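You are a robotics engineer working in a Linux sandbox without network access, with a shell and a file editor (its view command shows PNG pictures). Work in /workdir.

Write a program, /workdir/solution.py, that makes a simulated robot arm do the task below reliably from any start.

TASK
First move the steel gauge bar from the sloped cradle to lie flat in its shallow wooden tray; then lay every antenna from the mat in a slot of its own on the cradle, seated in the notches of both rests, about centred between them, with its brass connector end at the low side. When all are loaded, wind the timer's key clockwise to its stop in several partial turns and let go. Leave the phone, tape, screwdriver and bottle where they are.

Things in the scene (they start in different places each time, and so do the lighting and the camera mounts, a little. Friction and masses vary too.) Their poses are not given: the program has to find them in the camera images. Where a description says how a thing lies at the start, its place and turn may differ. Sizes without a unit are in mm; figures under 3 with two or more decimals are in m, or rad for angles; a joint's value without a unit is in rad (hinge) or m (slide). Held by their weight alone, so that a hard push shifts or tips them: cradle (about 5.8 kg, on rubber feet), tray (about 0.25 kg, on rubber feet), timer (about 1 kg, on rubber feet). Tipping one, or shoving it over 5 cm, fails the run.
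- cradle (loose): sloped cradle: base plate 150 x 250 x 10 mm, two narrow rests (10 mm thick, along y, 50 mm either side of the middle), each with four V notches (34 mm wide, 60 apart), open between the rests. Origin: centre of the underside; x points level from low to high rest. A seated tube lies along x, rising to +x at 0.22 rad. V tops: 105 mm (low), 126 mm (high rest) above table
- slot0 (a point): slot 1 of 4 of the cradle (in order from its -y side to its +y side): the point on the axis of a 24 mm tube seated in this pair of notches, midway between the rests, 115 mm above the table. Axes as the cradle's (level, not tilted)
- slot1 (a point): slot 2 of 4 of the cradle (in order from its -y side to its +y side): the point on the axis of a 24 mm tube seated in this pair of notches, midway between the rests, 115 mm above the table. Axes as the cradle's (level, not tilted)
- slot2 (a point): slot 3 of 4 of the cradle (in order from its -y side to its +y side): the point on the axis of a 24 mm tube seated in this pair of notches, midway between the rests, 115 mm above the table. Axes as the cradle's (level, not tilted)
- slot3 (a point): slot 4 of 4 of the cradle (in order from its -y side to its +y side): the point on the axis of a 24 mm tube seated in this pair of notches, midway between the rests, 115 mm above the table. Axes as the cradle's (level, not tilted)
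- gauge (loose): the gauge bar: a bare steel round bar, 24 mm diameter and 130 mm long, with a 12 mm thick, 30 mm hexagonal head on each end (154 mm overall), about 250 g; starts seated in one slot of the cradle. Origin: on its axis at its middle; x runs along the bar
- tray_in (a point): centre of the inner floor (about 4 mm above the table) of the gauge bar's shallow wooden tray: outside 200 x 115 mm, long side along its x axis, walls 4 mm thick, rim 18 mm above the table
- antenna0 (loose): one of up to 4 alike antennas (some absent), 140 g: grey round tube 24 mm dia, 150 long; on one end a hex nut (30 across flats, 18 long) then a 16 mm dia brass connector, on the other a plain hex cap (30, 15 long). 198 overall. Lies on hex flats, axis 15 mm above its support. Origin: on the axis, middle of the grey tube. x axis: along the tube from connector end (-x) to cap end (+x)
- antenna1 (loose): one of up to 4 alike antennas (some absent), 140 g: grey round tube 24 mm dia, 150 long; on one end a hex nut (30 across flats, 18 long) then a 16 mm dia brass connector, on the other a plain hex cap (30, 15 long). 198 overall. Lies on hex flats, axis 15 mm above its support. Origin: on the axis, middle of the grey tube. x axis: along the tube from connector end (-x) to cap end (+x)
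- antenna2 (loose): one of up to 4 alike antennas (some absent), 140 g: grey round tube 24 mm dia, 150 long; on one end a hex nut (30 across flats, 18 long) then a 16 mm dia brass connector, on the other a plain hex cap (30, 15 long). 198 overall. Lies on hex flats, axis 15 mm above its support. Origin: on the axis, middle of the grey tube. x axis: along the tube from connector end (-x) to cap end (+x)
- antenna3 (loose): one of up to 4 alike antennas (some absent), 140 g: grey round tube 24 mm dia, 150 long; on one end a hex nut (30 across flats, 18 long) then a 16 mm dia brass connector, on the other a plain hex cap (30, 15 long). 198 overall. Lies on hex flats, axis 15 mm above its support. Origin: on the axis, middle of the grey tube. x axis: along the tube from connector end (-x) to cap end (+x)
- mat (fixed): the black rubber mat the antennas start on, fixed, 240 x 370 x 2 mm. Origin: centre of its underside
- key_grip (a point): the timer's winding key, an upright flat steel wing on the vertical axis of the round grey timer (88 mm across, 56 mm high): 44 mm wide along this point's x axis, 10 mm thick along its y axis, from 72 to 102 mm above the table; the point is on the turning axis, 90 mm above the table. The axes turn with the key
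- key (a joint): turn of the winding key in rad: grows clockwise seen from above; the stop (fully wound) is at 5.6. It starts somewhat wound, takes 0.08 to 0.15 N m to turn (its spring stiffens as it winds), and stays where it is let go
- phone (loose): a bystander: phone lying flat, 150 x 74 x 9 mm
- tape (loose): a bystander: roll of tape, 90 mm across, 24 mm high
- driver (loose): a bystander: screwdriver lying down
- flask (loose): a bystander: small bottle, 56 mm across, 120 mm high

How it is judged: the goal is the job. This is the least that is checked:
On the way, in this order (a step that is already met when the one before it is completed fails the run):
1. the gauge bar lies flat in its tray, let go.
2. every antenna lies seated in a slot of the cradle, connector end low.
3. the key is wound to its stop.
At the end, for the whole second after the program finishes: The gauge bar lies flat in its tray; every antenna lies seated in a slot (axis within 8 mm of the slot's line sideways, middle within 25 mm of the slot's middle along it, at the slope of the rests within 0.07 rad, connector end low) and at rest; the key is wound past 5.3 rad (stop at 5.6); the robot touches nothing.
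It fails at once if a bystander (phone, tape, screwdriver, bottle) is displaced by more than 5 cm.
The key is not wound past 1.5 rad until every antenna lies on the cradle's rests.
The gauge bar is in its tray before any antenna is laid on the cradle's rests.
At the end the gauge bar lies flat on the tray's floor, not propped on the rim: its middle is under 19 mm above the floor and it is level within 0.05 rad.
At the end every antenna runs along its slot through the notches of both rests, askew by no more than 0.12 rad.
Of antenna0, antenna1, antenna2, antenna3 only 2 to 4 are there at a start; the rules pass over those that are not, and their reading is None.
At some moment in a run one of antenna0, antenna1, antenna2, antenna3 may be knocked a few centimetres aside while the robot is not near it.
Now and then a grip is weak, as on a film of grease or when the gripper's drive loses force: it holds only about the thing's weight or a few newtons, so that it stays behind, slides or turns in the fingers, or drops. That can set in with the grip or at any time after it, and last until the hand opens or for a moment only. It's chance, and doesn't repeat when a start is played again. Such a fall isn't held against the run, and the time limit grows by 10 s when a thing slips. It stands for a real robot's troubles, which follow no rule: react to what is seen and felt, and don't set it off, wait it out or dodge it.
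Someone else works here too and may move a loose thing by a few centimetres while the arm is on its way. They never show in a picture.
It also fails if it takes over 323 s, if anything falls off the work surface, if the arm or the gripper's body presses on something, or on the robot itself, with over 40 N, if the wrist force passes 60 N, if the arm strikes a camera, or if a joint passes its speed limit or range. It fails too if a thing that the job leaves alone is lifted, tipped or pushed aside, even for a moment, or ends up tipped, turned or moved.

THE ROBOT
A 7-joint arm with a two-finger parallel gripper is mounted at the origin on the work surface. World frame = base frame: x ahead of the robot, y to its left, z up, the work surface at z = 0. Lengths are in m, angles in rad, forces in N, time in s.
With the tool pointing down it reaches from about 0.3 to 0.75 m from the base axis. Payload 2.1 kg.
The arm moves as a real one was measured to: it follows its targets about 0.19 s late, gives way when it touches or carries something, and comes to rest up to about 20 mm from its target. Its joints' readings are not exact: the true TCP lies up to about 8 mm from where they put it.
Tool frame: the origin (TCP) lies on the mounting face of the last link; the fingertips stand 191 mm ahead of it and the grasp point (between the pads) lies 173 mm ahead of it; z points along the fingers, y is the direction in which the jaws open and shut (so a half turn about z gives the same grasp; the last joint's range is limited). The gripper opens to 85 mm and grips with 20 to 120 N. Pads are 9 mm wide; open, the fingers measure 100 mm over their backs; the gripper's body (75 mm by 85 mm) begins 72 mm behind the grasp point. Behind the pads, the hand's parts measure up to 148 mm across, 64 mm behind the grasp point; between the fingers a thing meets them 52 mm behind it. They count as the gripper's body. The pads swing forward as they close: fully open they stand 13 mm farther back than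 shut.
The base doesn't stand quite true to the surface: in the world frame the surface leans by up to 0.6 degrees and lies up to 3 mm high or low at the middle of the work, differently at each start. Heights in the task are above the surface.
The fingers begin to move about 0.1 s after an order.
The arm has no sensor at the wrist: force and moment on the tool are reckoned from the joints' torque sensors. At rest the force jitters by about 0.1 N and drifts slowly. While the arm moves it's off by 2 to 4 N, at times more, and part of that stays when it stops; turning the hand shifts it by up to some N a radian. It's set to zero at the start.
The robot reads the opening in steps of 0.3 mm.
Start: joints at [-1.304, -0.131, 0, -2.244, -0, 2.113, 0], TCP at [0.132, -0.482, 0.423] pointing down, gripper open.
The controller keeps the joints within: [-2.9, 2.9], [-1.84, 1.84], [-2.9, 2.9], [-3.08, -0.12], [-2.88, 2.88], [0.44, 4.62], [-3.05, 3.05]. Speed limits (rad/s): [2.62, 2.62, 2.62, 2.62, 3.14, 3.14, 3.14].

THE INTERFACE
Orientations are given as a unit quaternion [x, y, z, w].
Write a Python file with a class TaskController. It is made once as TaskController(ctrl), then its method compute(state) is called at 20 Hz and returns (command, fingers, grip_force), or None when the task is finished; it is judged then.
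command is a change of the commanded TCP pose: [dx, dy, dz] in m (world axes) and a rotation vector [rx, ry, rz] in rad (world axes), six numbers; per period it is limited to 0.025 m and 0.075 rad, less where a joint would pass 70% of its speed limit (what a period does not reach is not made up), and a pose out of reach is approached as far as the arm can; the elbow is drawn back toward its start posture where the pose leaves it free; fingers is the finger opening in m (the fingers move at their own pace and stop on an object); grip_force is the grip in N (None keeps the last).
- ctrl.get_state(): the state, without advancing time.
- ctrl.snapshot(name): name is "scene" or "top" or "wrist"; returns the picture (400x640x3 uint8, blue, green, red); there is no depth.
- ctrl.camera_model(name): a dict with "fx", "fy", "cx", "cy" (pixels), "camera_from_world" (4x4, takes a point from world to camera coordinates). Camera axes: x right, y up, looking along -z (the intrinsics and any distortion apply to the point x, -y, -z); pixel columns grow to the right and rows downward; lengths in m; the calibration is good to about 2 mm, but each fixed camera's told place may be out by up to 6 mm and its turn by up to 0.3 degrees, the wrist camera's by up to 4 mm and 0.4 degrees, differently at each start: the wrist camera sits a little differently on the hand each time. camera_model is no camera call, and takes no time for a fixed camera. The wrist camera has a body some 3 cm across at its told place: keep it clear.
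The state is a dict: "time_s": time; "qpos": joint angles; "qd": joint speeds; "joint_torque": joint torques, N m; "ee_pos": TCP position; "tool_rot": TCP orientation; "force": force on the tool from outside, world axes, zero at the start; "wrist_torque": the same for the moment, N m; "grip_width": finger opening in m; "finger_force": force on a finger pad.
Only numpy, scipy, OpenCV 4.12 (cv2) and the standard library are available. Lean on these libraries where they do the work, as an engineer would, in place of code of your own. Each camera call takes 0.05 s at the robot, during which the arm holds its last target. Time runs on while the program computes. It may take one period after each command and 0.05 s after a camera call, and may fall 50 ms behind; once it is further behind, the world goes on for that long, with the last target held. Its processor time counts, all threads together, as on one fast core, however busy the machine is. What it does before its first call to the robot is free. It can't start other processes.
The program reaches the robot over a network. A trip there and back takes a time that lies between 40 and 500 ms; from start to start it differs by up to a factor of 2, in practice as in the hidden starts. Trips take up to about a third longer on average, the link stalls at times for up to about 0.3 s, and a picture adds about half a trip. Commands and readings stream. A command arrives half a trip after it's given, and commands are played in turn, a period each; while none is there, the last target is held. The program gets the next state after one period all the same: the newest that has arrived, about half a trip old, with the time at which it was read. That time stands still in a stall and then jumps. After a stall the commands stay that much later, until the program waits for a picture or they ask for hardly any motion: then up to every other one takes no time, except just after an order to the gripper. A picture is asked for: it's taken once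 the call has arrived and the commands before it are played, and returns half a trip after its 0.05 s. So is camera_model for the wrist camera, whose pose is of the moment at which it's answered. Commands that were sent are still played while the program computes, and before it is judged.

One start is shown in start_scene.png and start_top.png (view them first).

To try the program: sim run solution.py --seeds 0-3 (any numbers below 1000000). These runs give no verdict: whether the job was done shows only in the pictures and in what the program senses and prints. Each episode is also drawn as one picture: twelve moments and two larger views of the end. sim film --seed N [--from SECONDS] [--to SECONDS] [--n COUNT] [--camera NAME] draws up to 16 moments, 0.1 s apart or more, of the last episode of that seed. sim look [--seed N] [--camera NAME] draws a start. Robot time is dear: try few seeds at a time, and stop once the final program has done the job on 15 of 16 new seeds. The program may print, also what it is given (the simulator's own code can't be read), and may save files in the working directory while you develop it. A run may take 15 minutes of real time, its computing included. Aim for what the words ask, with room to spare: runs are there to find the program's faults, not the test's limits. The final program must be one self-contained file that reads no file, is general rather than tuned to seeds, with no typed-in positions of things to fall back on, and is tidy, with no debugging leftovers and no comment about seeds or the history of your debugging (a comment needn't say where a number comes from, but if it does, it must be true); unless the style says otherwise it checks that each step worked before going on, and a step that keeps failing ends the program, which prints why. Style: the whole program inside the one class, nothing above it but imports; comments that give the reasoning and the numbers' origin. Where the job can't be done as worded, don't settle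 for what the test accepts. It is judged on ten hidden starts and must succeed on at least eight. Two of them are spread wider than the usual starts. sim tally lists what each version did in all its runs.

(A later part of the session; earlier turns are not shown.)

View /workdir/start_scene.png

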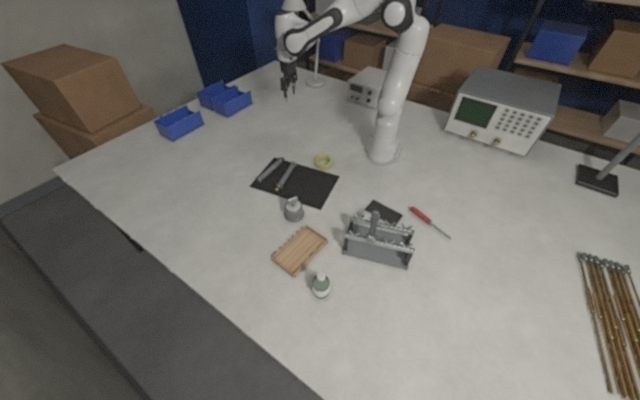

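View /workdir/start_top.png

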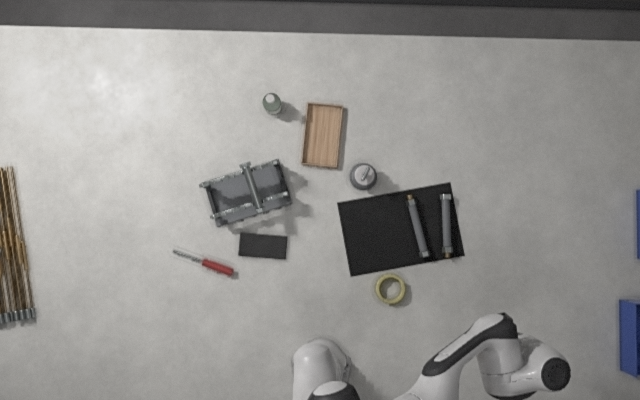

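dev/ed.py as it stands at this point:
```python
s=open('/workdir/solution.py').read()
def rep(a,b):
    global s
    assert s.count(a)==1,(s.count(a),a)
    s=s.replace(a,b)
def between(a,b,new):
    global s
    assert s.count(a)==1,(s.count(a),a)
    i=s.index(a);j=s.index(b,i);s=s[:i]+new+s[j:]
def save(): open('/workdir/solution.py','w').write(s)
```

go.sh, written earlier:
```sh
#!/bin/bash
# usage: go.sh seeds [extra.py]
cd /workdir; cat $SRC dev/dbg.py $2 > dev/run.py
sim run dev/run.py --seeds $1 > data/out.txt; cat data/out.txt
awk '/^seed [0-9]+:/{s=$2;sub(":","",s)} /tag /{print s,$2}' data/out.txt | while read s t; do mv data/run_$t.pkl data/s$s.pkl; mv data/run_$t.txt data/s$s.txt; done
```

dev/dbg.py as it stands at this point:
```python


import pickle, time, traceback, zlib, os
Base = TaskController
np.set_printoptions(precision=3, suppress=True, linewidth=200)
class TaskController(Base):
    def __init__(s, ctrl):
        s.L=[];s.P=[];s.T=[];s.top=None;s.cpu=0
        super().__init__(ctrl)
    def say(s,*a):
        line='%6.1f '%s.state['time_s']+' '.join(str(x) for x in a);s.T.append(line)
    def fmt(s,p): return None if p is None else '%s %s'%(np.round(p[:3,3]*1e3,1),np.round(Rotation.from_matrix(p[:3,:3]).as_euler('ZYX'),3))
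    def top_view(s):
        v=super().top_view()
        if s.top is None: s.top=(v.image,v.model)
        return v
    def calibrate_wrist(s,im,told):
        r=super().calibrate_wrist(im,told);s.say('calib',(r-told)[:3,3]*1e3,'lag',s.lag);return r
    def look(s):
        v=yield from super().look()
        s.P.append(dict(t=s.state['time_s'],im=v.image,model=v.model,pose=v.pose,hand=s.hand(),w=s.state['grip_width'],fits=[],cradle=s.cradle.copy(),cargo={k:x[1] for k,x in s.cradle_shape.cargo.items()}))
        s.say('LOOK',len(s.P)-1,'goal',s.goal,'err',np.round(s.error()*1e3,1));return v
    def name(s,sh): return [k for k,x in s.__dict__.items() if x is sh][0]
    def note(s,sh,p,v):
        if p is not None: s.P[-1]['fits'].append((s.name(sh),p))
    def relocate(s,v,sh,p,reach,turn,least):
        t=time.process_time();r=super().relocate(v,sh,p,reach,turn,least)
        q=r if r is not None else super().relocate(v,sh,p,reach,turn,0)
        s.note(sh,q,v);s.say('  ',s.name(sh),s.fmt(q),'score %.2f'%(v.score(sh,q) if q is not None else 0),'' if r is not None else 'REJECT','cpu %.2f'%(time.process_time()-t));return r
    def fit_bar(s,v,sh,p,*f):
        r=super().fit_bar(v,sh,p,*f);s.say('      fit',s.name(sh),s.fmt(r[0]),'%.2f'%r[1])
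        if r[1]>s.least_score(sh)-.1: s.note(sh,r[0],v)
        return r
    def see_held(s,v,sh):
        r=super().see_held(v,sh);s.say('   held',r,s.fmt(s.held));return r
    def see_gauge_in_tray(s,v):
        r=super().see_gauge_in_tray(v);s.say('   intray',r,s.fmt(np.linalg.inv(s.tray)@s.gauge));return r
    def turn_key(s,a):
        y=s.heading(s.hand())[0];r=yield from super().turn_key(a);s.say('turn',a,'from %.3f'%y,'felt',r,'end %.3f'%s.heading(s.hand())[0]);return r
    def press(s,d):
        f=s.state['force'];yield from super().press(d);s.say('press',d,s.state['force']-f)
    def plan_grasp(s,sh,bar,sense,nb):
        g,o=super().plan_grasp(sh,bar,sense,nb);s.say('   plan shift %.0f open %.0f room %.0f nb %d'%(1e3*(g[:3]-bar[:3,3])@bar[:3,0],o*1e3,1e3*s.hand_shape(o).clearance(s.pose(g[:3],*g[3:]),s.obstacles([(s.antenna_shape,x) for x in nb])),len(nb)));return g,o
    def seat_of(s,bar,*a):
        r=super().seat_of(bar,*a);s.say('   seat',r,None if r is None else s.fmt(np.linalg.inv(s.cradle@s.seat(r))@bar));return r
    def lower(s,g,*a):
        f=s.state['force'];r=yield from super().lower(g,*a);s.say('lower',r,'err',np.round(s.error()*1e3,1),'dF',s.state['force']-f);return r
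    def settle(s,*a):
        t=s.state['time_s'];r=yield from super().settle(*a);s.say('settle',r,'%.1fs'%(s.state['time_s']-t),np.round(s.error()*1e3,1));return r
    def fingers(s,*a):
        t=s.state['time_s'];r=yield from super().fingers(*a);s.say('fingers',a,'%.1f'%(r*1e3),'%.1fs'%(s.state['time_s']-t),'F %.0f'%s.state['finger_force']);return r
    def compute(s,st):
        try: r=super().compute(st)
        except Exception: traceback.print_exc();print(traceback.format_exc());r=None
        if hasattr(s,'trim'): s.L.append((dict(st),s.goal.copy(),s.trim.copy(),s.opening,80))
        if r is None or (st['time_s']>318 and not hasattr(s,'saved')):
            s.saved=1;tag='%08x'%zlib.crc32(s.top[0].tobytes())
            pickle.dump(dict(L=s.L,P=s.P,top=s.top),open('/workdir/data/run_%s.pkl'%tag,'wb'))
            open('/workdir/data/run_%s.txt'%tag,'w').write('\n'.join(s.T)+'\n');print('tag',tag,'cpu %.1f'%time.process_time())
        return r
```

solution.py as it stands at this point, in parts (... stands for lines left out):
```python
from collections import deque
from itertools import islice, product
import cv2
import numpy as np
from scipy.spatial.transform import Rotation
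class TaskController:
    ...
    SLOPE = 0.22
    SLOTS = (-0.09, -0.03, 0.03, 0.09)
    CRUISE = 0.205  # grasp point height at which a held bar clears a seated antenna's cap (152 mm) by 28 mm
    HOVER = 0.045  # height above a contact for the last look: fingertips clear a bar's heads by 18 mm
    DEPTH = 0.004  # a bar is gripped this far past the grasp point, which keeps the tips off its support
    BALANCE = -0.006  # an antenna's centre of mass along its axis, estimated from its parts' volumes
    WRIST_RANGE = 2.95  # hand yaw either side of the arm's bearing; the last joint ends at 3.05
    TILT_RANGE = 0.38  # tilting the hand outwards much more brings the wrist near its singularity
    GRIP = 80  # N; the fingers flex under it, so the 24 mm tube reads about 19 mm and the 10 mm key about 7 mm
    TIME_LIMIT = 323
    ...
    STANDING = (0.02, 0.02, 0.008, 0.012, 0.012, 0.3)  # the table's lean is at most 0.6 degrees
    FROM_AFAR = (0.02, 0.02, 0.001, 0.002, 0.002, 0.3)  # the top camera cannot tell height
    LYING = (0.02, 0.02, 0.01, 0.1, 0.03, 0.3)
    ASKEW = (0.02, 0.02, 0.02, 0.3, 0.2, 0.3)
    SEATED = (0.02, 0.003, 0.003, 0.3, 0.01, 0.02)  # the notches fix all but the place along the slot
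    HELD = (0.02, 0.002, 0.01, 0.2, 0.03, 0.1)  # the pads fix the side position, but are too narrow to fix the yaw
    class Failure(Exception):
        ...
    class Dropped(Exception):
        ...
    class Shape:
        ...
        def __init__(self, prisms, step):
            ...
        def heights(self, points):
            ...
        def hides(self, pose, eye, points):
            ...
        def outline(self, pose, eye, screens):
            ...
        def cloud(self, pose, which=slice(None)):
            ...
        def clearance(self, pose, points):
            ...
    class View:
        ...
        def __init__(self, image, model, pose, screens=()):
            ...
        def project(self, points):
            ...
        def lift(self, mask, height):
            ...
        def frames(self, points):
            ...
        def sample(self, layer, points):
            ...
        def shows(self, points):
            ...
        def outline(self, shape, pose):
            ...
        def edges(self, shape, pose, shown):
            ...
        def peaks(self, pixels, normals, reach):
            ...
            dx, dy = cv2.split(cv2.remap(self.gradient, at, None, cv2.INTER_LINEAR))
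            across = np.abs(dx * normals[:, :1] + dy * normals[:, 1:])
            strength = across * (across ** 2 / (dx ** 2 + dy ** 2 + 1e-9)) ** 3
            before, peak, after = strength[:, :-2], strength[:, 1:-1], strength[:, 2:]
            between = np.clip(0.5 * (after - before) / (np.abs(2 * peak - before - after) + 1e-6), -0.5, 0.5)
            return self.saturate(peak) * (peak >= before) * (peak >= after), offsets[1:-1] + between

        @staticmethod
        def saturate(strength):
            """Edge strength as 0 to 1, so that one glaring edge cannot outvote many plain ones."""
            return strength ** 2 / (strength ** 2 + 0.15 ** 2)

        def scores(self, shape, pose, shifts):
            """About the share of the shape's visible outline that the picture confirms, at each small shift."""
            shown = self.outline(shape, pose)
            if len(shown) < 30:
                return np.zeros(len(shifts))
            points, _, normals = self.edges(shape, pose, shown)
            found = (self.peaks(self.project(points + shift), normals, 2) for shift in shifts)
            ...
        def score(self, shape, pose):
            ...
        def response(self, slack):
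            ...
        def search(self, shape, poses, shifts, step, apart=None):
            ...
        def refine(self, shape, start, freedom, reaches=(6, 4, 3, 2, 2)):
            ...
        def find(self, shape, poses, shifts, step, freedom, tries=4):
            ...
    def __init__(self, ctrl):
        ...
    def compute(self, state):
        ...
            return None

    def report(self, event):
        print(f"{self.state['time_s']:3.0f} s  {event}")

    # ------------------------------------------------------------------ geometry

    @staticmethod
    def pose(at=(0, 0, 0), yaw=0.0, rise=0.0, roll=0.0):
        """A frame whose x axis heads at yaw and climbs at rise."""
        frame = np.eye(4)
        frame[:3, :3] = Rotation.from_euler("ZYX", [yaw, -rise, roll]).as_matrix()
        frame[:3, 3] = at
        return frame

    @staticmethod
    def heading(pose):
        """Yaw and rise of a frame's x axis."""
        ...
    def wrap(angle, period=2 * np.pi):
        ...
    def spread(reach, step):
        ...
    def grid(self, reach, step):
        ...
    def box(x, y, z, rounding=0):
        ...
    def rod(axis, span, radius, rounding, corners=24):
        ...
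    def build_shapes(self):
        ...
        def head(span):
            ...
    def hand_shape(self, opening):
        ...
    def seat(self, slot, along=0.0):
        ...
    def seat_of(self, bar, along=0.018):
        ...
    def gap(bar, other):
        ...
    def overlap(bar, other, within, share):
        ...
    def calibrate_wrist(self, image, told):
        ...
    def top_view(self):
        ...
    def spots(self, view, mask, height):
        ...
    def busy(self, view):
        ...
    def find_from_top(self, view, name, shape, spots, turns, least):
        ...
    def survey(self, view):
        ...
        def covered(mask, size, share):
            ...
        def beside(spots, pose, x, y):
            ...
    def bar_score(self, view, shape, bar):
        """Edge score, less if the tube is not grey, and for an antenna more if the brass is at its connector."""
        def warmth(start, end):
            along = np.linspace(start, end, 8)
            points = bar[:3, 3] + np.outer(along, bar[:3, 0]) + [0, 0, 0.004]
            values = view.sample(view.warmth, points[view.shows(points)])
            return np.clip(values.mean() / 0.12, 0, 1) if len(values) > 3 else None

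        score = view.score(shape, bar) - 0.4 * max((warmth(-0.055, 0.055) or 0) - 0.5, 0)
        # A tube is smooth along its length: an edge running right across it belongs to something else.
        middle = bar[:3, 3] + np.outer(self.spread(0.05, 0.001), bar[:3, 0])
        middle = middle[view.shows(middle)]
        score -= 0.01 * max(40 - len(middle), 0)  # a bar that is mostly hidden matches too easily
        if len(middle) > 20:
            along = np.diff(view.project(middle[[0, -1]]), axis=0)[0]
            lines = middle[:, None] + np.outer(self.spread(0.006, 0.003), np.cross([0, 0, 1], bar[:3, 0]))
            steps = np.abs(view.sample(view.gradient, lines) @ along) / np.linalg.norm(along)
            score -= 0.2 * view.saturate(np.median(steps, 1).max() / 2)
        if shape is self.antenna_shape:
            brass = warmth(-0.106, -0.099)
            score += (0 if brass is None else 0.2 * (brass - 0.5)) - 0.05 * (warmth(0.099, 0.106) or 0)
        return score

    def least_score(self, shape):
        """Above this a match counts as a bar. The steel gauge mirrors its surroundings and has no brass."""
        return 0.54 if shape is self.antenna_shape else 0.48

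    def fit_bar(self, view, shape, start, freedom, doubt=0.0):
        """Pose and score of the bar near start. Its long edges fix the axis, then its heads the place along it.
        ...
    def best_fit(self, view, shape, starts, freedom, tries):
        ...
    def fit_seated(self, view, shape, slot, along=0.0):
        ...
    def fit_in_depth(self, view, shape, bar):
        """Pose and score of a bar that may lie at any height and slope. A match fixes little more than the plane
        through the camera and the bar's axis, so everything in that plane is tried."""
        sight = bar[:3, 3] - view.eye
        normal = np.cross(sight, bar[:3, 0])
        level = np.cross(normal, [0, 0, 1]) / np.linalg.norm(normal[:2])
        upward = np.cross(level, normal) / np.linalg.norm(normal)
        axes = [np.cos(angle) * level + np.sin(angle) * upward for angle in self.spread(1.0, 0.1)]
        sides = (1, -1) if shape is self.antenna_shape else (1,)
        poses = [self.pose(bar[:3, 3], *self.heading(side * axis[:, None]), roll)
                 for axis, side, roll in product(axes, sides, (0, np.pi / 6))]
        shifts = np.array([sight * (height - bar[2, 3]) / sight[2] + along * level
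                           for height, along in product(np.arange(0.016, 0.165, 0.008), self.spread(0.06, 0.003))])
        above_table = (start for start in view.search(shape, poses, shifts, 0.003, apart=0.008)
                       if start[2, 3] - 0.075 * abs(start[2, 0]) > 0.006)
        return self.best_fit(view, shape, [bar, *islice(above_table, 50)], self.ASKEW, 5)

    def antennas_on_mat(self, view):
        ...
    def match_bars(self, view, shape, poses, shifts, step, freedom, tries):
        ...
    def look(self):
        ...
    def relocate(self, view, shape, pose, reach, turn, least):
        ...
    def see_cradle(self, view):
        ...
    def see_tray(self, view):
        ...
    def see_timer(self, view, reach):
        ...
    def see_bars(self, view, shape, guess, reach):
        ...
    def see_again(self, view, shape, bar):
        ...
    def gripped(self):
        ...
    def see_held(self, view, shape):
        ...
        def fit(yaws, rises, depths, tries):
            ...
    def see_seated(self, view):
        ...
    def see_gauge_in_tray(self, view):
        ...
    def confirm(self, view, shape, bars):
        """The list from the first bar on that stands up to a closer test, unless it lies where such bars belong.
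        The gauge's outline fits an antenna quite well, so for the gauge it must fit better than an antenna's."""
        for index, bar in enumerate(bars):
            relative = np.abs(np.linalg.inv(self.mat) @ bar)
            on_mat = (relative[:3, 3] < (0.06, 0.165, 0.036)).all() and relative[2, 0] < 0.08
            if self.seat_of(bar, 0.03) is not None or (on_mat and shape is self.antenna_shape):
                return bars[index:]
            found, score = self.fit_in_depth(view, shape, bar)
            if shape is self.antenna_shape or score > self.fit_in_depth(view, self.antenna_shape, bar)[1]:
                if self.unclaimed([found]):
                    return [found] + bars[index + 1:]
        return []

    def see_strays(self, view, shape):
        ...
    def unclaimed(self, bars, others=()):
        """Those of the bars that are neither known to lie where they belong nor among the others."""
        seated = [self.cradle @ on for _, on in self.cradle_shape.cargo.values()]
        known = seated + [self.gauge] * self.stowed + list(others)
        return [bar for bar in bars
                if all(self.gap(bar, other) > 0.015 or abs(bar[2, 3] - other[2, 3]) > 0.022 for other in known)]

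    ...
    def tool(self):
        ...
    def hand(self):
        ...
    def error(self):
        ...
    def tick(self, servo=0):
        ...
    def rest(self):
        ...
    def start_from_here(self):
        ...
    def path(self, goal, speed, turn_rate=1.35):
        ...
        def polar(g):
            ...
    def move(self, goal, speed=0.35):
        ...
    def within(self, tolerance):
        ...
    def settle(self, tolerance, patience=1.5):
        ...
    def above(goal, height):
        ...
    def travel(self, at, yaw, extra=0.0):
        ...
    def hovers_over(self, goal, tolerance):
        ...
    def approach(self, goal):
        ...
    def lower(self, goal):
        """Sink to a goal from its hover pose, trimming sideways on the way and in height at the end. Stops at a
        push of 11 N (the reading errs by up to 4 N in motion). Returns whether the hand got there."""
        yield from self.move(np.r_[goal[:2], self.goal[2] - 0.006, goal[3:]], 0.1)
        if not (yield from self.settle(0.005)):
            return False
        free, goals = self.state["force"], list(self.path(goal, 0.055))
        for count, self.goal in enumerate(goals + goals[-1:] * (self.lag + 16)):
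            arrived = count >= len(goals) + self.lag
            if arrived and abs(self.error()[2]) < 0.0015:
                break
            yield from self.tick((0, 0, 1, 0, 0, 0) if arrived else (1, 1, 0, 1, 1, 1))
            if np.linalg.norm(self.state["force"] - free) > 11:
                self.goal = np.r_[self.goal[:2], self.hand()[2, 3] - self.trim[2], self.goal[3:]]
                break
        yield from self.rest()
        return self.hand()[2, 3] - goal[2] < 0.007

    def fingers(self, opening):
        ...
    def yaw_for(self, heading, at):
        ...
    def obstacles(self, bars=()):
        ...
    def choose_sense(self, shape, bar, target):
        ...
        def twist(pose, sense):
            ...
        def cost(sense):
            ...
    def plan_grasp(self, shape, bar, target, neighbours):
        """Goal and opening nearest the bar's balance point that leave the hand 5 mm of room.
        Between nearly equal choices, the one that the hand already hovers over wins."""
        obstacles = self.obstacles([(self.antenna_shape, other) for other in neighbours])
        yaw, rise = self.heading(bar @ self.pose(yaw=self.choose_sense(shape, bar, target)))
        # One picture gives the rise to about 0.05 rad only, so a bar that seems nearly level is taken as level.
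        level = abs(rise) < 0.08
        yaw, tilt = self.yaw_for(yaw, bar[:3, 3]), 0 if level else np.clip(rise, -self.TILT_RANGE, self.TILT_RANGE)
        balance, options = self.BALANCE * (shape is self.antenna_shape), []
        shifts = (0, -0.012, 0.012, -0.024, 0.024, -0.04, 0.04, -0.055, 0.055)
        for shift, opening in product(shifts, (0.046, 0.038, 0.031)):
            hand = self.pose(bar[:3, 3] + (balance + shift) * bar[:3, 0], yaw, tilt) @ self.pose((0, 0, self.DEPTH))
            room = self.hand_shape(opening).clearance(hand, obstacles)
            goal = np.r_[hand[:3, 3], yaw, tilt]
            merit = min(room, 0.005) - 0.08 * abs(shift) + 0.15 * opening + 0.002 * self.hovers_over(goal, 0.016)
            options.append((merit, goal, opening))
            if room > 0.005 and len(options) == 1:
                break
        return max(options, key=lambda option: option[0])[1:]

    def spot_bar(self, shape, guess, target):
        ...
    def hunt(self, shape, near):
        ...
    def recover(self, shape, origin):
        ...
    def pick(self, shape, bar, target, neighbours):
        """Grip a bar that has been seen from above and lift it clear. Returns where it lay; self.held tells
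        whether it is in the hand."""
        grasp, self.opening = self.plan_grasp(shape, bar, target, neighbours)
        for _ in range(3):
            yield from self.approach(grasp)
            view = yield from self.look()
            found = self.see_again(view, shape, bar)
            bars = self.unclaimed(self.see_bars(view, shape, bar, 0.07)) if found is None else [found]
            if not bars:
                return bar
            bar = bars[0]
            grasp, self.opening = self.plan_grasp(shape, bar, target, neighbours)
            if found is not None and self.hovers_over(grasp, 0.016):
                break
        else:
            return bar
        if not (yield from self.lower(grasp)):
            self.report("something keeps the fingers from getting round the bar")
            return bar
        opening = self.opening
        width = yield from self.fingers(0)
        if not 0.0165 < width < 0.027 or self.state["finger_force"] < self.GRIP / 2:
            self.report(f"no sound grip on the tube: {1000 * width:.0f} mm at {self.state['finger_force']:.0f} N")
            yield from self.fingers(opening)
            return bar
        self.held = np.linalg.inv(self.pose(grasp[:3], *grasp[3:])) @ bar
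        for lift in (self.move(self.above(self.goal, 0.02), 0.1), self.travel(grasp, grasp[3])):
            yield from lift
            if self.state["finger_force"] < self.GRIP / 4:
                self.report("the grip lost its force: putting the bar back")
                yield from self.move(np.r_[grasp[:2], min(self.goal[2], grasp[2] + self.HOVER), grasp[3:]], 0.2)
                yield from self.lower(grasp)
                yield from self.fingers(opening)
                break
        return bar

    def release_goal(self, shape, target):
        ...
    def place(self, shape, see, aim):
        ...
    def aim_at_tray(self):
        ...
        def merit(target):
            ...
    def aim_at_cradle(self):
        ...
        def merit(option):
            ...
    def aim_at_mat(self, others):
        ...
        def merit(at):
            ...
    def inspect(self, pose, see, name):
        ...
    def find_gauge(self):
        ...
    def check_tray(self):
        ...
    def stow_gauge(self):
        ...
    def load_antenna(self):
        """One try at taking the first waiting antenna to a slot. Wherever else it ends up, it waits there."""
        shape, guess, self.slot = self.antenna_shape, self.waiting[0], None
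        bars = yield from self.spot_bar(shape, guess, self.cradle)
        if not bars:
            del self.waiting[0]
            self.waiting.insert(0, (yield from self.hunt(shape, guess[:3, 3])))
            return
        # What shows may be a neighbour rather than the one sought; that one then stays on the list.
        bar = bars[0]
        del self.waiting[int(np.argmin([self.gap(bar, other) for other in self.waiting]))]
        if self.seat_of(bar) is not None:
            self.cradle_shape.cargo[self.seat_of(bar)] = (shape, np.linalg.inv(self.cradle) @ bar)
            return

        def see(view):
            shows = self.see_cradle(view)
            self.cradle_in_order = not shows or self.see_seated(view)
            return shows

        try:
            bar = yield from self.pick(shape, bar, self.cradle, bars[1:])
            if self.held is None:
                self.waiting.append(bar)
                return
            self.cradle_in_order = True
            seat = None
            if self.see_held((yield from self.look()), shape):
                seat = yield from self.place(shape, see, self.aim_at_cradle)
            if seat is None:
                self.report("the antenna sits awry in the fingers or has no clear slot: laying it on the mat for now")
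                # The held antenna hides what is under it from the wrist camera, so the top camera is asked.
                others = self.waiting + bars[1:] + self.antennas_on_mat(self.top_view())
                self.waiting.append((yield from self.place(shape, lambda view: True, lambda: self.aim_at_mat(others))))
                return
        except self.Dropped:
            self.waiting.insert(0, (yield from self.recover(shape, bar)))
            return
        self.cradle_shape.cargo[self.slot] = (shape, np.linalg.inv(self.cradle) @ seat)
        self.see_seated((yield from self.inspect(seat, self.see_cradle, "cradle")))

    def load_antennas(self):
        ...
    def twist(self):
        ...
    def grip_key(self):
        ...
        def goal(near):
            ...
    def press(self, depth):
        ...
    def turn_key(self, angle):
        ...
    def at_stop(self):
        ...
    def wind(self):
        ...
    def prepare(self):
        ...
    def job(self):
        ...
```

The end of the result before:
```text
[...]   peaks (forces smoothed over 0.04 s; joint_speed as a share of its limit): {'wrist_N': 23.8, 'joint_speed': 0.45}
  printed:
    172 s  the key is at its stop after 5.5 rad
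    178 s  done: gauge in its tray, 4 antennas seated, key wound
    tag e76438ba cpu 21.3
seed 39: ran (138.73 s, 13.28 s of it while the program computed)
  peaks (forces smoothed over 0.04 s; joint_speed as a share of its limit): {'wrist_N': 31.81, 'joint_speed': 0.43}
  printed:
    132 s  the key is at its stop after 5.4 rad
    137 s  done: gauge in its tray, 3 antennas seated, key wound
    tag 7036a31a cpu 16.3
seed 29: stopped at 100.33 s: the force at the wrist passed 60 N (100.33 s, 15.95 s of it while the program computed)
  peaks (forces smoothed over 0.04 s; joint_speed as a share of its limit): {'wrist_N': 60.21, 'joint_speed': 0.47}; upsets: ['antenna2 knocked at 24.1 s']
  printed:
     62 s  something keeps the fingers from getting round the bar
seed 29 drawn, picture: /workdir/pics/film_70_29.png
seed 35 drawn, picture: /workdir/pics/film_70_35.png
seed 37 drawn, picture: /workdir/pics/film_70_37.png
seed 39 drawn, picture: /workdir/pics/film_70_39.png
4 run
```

```bash
cd /workdir; ls -t data | head -4; sim film --seed 29 --from 50 --to 100.3 --n 16 --camera wrist; sim film --seed 29 --from 90 --to 100.3 --n 16 --camera scene; ls -t pics | head -3
```

View /workdir/pics/film_70_29.png

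```text
out.txt
s35.txt
s35.pkl
s37.txt
picture: /workdir/pics/part_0_29.png
picture: /workdir/pics/part_1_29.png
part_1_29.png
part_0_29.png
film_70_39.png
```

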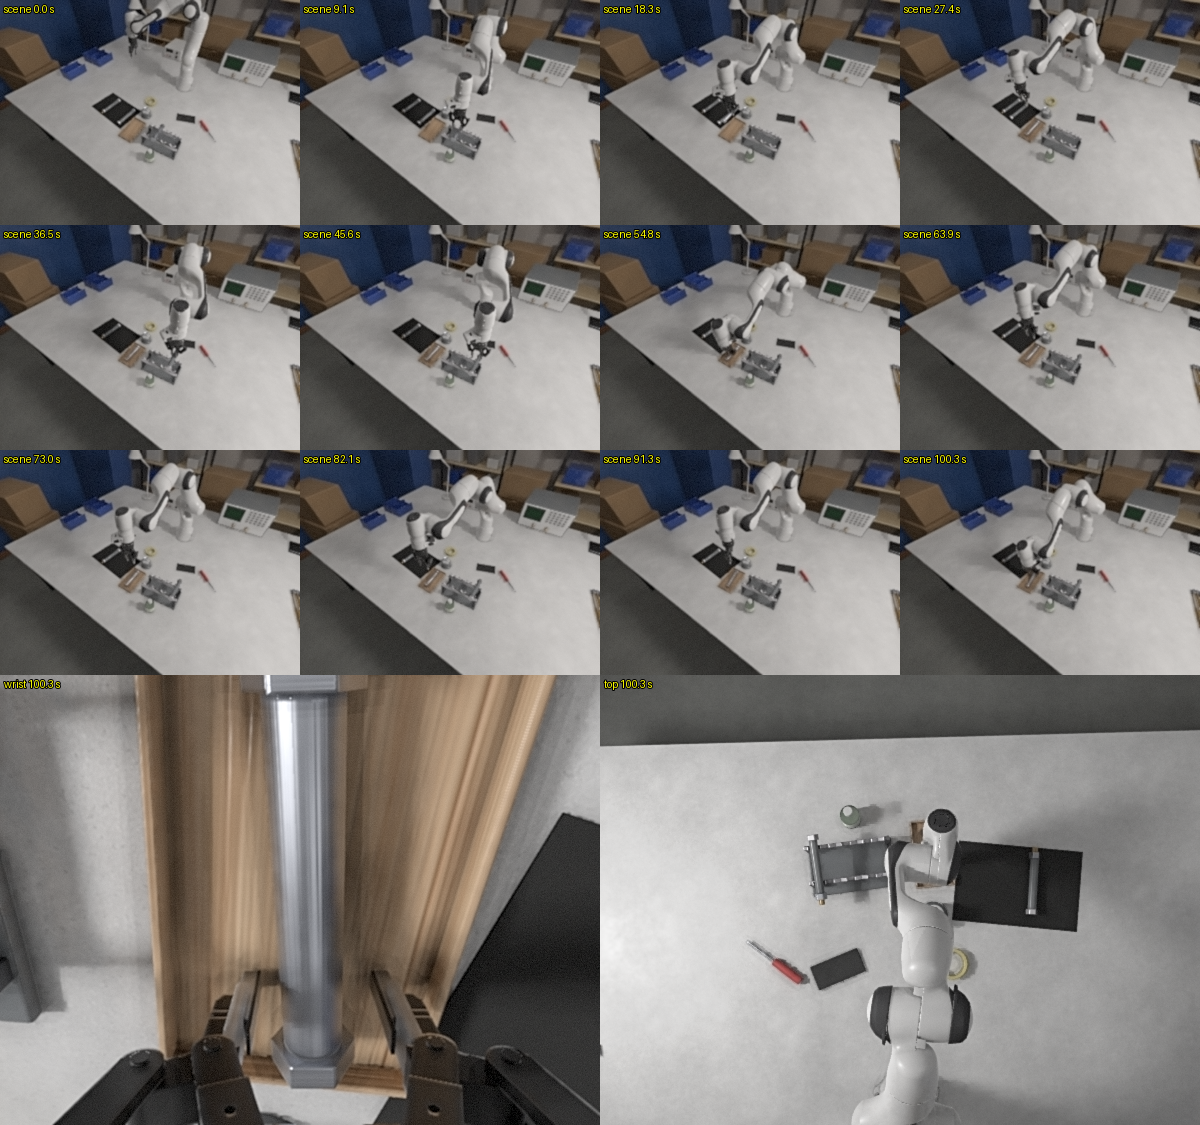

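View /workdir/pics/part_0_29.png

```bash
cd /workdir; sim film --seed 29 --from 20 --to 54 --n 16 --camera top; sim film --seed 29 --from 44 --to 53 --n 16 --camera wrist; grep -hE "press|turn" data/s35.txt data/s39.txt
```

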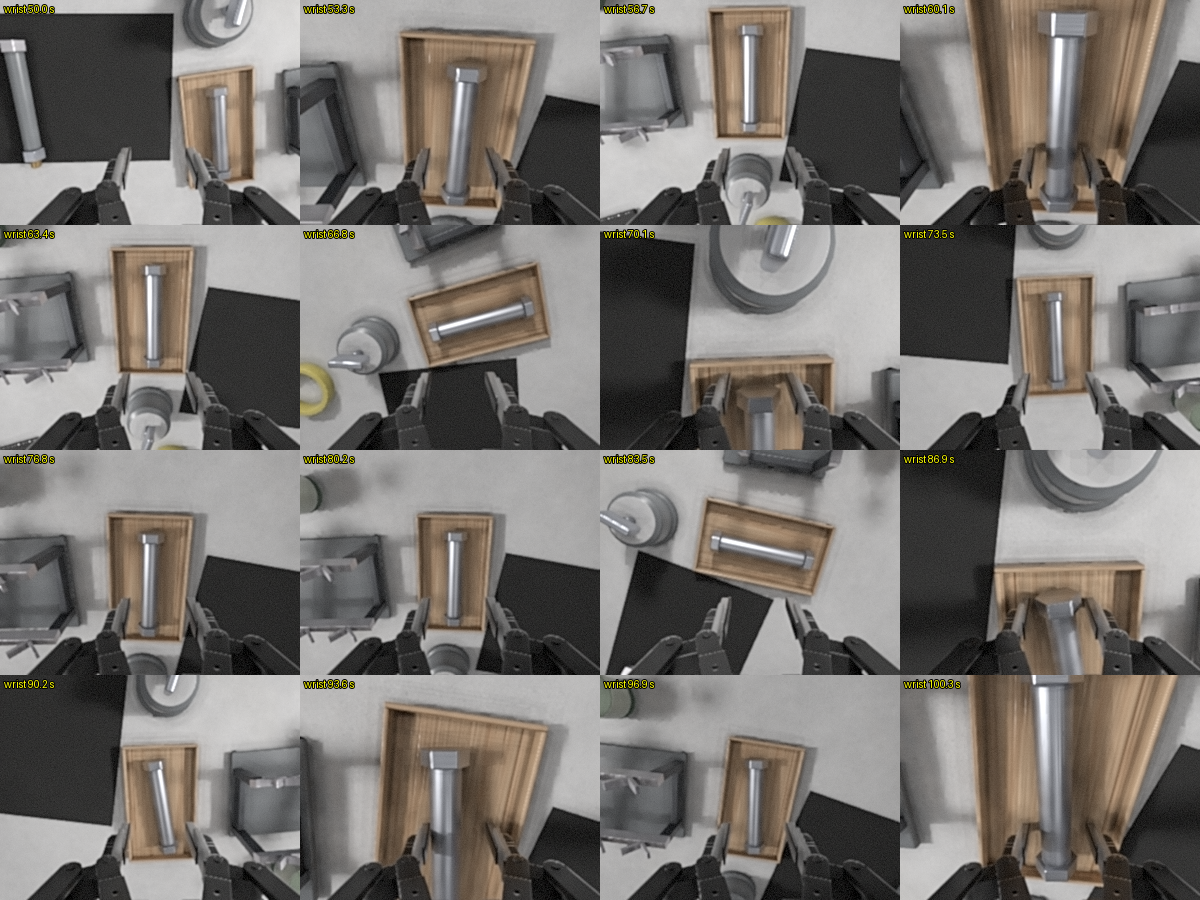

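```text
picture: /workdir/pics/part_2_29.png
picture: /workdir/pics/part_3_29.png
 144.8 press 0.034 [-2.536 -0.493 20.672]
 149.3 turn 1.8 from 2.550 felt None end 0.762
 150.2 press 0 [  1.642   0.119 -18.097]
 157.0 press 0.034 [-3.488 -0.044 22.067]
 161.5 turn 1.8 from 0.750 felt None end -1.034
 162.4 press 0 [  7.525   1.171 -25.782]
 172.3 press 0.034 [-0.832 -0.54  18.872]
 176.8 turn 1.8 from 2.102 felt None end 0.310
 178.3 turn -0.45 from 0.310 felt None end 0.715
 180.4 turn 0.9 from 0.715 felt 0.18070643599835645 end 0.069
 181.9 turn -0.45 from 0.069 felt None end 0.467
 183.6 turn 0.9 from 0.467 felt 0.06664534007281664 end -0.043
 184.5 press 0 [  1.368   0.334 -18.593]
  94.8 press 0.034 [-1.333 -0.908 20.478]
  99.3 turn 1.8 from 2.645 felt None end 0.855
 100.2 press 0 [  3.358   1.251 -18.65 ]
 107.5 press 0.034 [-3.612 -0.282 22.433]
 112.0 turn 1.8 from 0.846 felt None end -0.942
 112.9 press 0 [  6.839   3.453 -24.679]
 122.9 press 0.034 [-1.952 -0.964 20.886]
 127.1 turn 1.8 from 2.181 felt 0.6525851277545887 end 0.542
 128.6 turn -0.45 from 0.542 felt None end 0.939
 130.3 turn 0.9 from 0.939 felt 0.5395364609730412 end 0.429
 131.2 press 0 [  1.26    0.944 -17.552]
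```

View /workdir/pics/part_2_29.png

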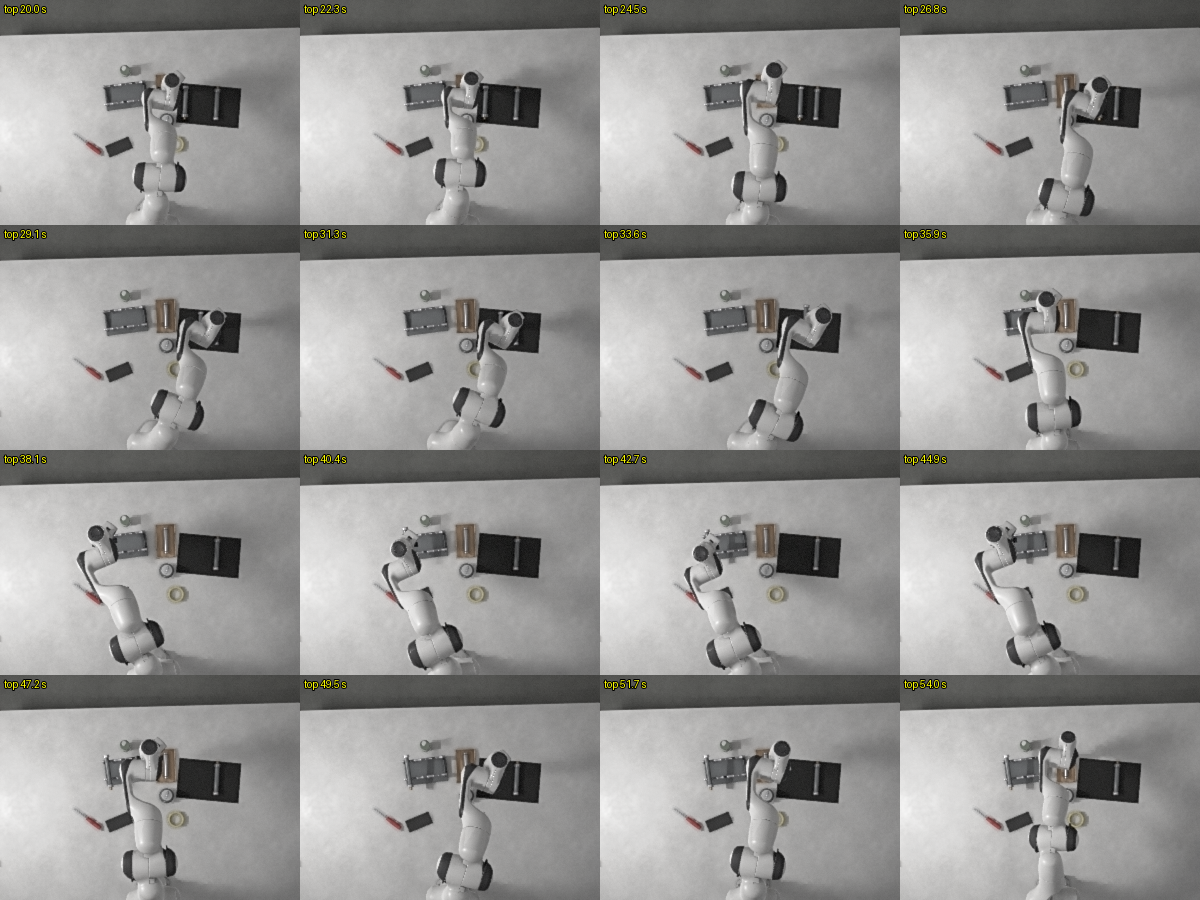

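```bash
cd /workdir; export OPENBLAS_NUM_THREADS=1; PYTHONPATH=dev python3 - <<'E'
from ed import *
rep('''        score -= 0.01 * max(40 - len(middle), 0)  # a bar that is mostly hidden matches too easily
''','''        score -= 0.01 * max(40 - len(middle), 0)  # a bar that is mostly hidden matches too easily
        score -= 40 * max(-self.headroom(bar), 0)
''')
rep('''    def least_score(self, shape):''','''    @staticmethod
    def headroom(bar):
        """Negative if a bar would reach into the table. Its axis lies 15 mm up, less 10 mm for errors."""
        return bar[2, 3] - 0.075 * abs(bar[2, 0]) - 0.005

    def least_score(self, shape):''')
rep('''        above_table = (start for start in view.search(shape, poses, shifts, 0.003, apart=0.008)
                       if start[2, 3] - 0.075 * abs(start[2, 0]) > 0.006)
        return self.best_fit(view, shape, [bar, *islice(above_table, 50)], self.ASKEW, 5)''','''        starts = (start for start in view.search(shape, poses, shifts, 0.003, apart=0.008) if self.headroom(start) > 0)
        return self.best_fit(view, shape, [bar, *islice(starts, 50)], self.ASKEW, 5)''')
rep('''        The gauge's outline fits an antenna quite well, so for the gauge it must fit better than an antenna's."""
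''','''        The gauge and an antenna have much the same outline, so where they could be mixed up both are fitted."""
        rival = self.gauge_shape if shape is self.antenna_shape else self.antenna_shape
''')
rep('''            if shape is self.antenna_shape or score > self.fit_in_depth(view, self.antenna_shape, bar)[1]:
                if self.unclaimed([found]):
                    return [found] + bars[index + 1:]
''','''            in_doubt = shape is self.gauge_shape or self.overlap(found, self.gauge, 0.04, 0.3)
            if self.unclaimed([found]) and not (in_doubt and self.fit_in_depth(view, rival, bar)[1] > score):
                return [found] + bars[index + 1:]
''')
rep('''        """Those of the bars that are neither known to lie where they belong nor among the others."""''',
'''        """Those of the bars that are neither known to lie where they belong nor among the others.
        In the same place, only a bar that lies on top is a different one."""''')
rep("self.gap(bar, other) > 0.015 or abs(bar[2, 3] - other[2, 3]) > 0.022 for","self.gap(bar, other) > 0.018 or bar[2, 3] - other[2, 3] > 0.02 or other[2, 3] - bar[2, 3] > 0.06\n                       for")
rep("In the same place, only a bar that lies on top is a different one.","In the same place, only a bar that lies on top of another or far beneath it is a different one.")
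rep('''        del self.waiting[int(np.argmin([self.gap(bar, other) for other in self.waiting]))]
''','''        gaps = [self.gap(bar, other) for other in self.waiting]
        del self.waiting[int(np.argmin(gaps)) if min(gaps) < 0.02 else 0]
''')
rep('''            options.append((merit, goal, opening))
''','''            options.append((merit, goal, opening, room))
''')
rep('''"""Goal and opening nearest the bar's balance point that leave the hand 5 mm of room.
''','''"""Goal, opening and the hand's room for the grip nearest the bar's balance point with 5 mm of room.
''')
rep('''        grasp, self.opening = self.plan_grasp(shape, bar, target, neighbours)
        for _ in range(3):
            yield from self.approach(grasp)
''','''        grasp, self.opening, room = self.plan_grasp(shape, bar, target, neighbours)
        for _ in range(3):
            if room < 0.005:  # the fingers may touch something on the way down, so feel the way
                yield from self.travel(grasp, grasp[3])
                if not (yield from self.lower(self.above(grasp, self.HOVER))):
                    return bar
            yield from self.approach(grasp)
''')
rep('''            grasp, self.opening = self.plan_grasp(shape, bar, target, neighbours)
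            if found''','''            grasp, self.opening, room = self.plan_grasp(shape, bar, target, neighbours)
            if found''')
rep('''        """Sink to a goal from its hover pose, trimming sideways on the way and in height at the end. Stops at a
''','''        """Sink slowly to a goal from above it, trimming sideways on the way and in height at the end. Stops at a
''')
save()
E
python3 - <<'E'
s=open('/workdir/dev/dbg.py').read()
s=s.replace("g,o=super().plan_grasp(sh,bar,sense,nb)","g,o,rm=super().plan_grasp(sh,bar,sense,nb)").replace("len(nb)));return g,o","len(nb)));return g,o,rm")
s=s.replace("        s.say('LOOK',","        open('/workdir/data/live_%08x.txt'%zlib.crc32(s.top[0].tobytes()),'w').write('\\n'.join(s.T));pickle.dump(s.P[-1],open('/workdir/data/live_%08x.pk'%zlib.crc32(s.top[0].tobytes()),'ab'))\n        s.say('LOOK',")
open('/workdir/dev/dbg.py','w').write(s)
E
sed -i 's/^cd \/workdir; cat/cd \/workdir; rm -f data\/live_*; cat/' dev/go.sh
sed -n '/def unclaimed/,/moving/p' solution.py; dev/go.sh 29,6,1
```

```text
    def unclaimed(self, bars, others=()):
        """Those of the bars that are neither known to lie where they belong nor among the others.
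        In the same place, only a bar that lies on top of another or far beneath it is a different one."""
        seated = [self.cradle @ on for _, on in self.cradle_shape.cargo.values()]
        known = seated + [self.gauge] * self.stowed + list(others)
        return [bar for bar in bars
                if all(self.gap(bar, other) > 0.018 or bar[2, 3] - other[2, 3] > 0.02 or other[2, 3] - bar[2, 3] > 0.06
                       for other in known)]

    # ------------------------------------------------------------------ moving
seed 29: ran (129.4 s, 10.44 s of it while the program computed)
  peaks (forces smoothed over 0.04 s; joint_speed as a share of its limit): {'wrist_N': 25.19, 'joint_speed': 0.48}; upsets: ['antenna2 knocked at 22.6 s']
  printed:
    123 s  the key is at its stop after 6.0 rad
    128 s  done: gauge in its tray, 2 antennas seated, key wound
    tag fe004877 cpu 12.9
seed 6: ran (187.47 s, 19.28 s of it while the program computed)
  peaks (forces smoothed over 0.04 s; joint_speed as a share of its limit): {'wrist_N': 27.48, 'joint_speed': 0.48}; upsets: ['antenna0 knocked at 19.2 s']
  printed:
    180 s  the key is at its stop after 5.8 rad
    186 s  done: gauge in its tray, 4 antennas seated, key wound
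    tag a9906893 cpu 22.2
seed 1: ran (174.06 s, 18.49 s of it while the program computed)
  peaks (forces smoothed over 0.04 s; joint_speed as a share of its limit): {'wrist_N': 29.69, 'joint_speed': 0.5}; upsets: ['antenna2 knocked at 38.8 s']
  printed:
    167 s  the key is at its stop after 5.5 rad
    173 s  done: gauge in its tray, 4 antennas seated, key wound
    tag 131ef214 cpu 21.6
seed 1 drawn, picture: /workdir/pics/film_73_1.png
seed 6 drawn, picture: /workdir/pics/film_73_6.png
seed 29 drawn, picture: /workdir/pics/film_73_29.png
3 run
```

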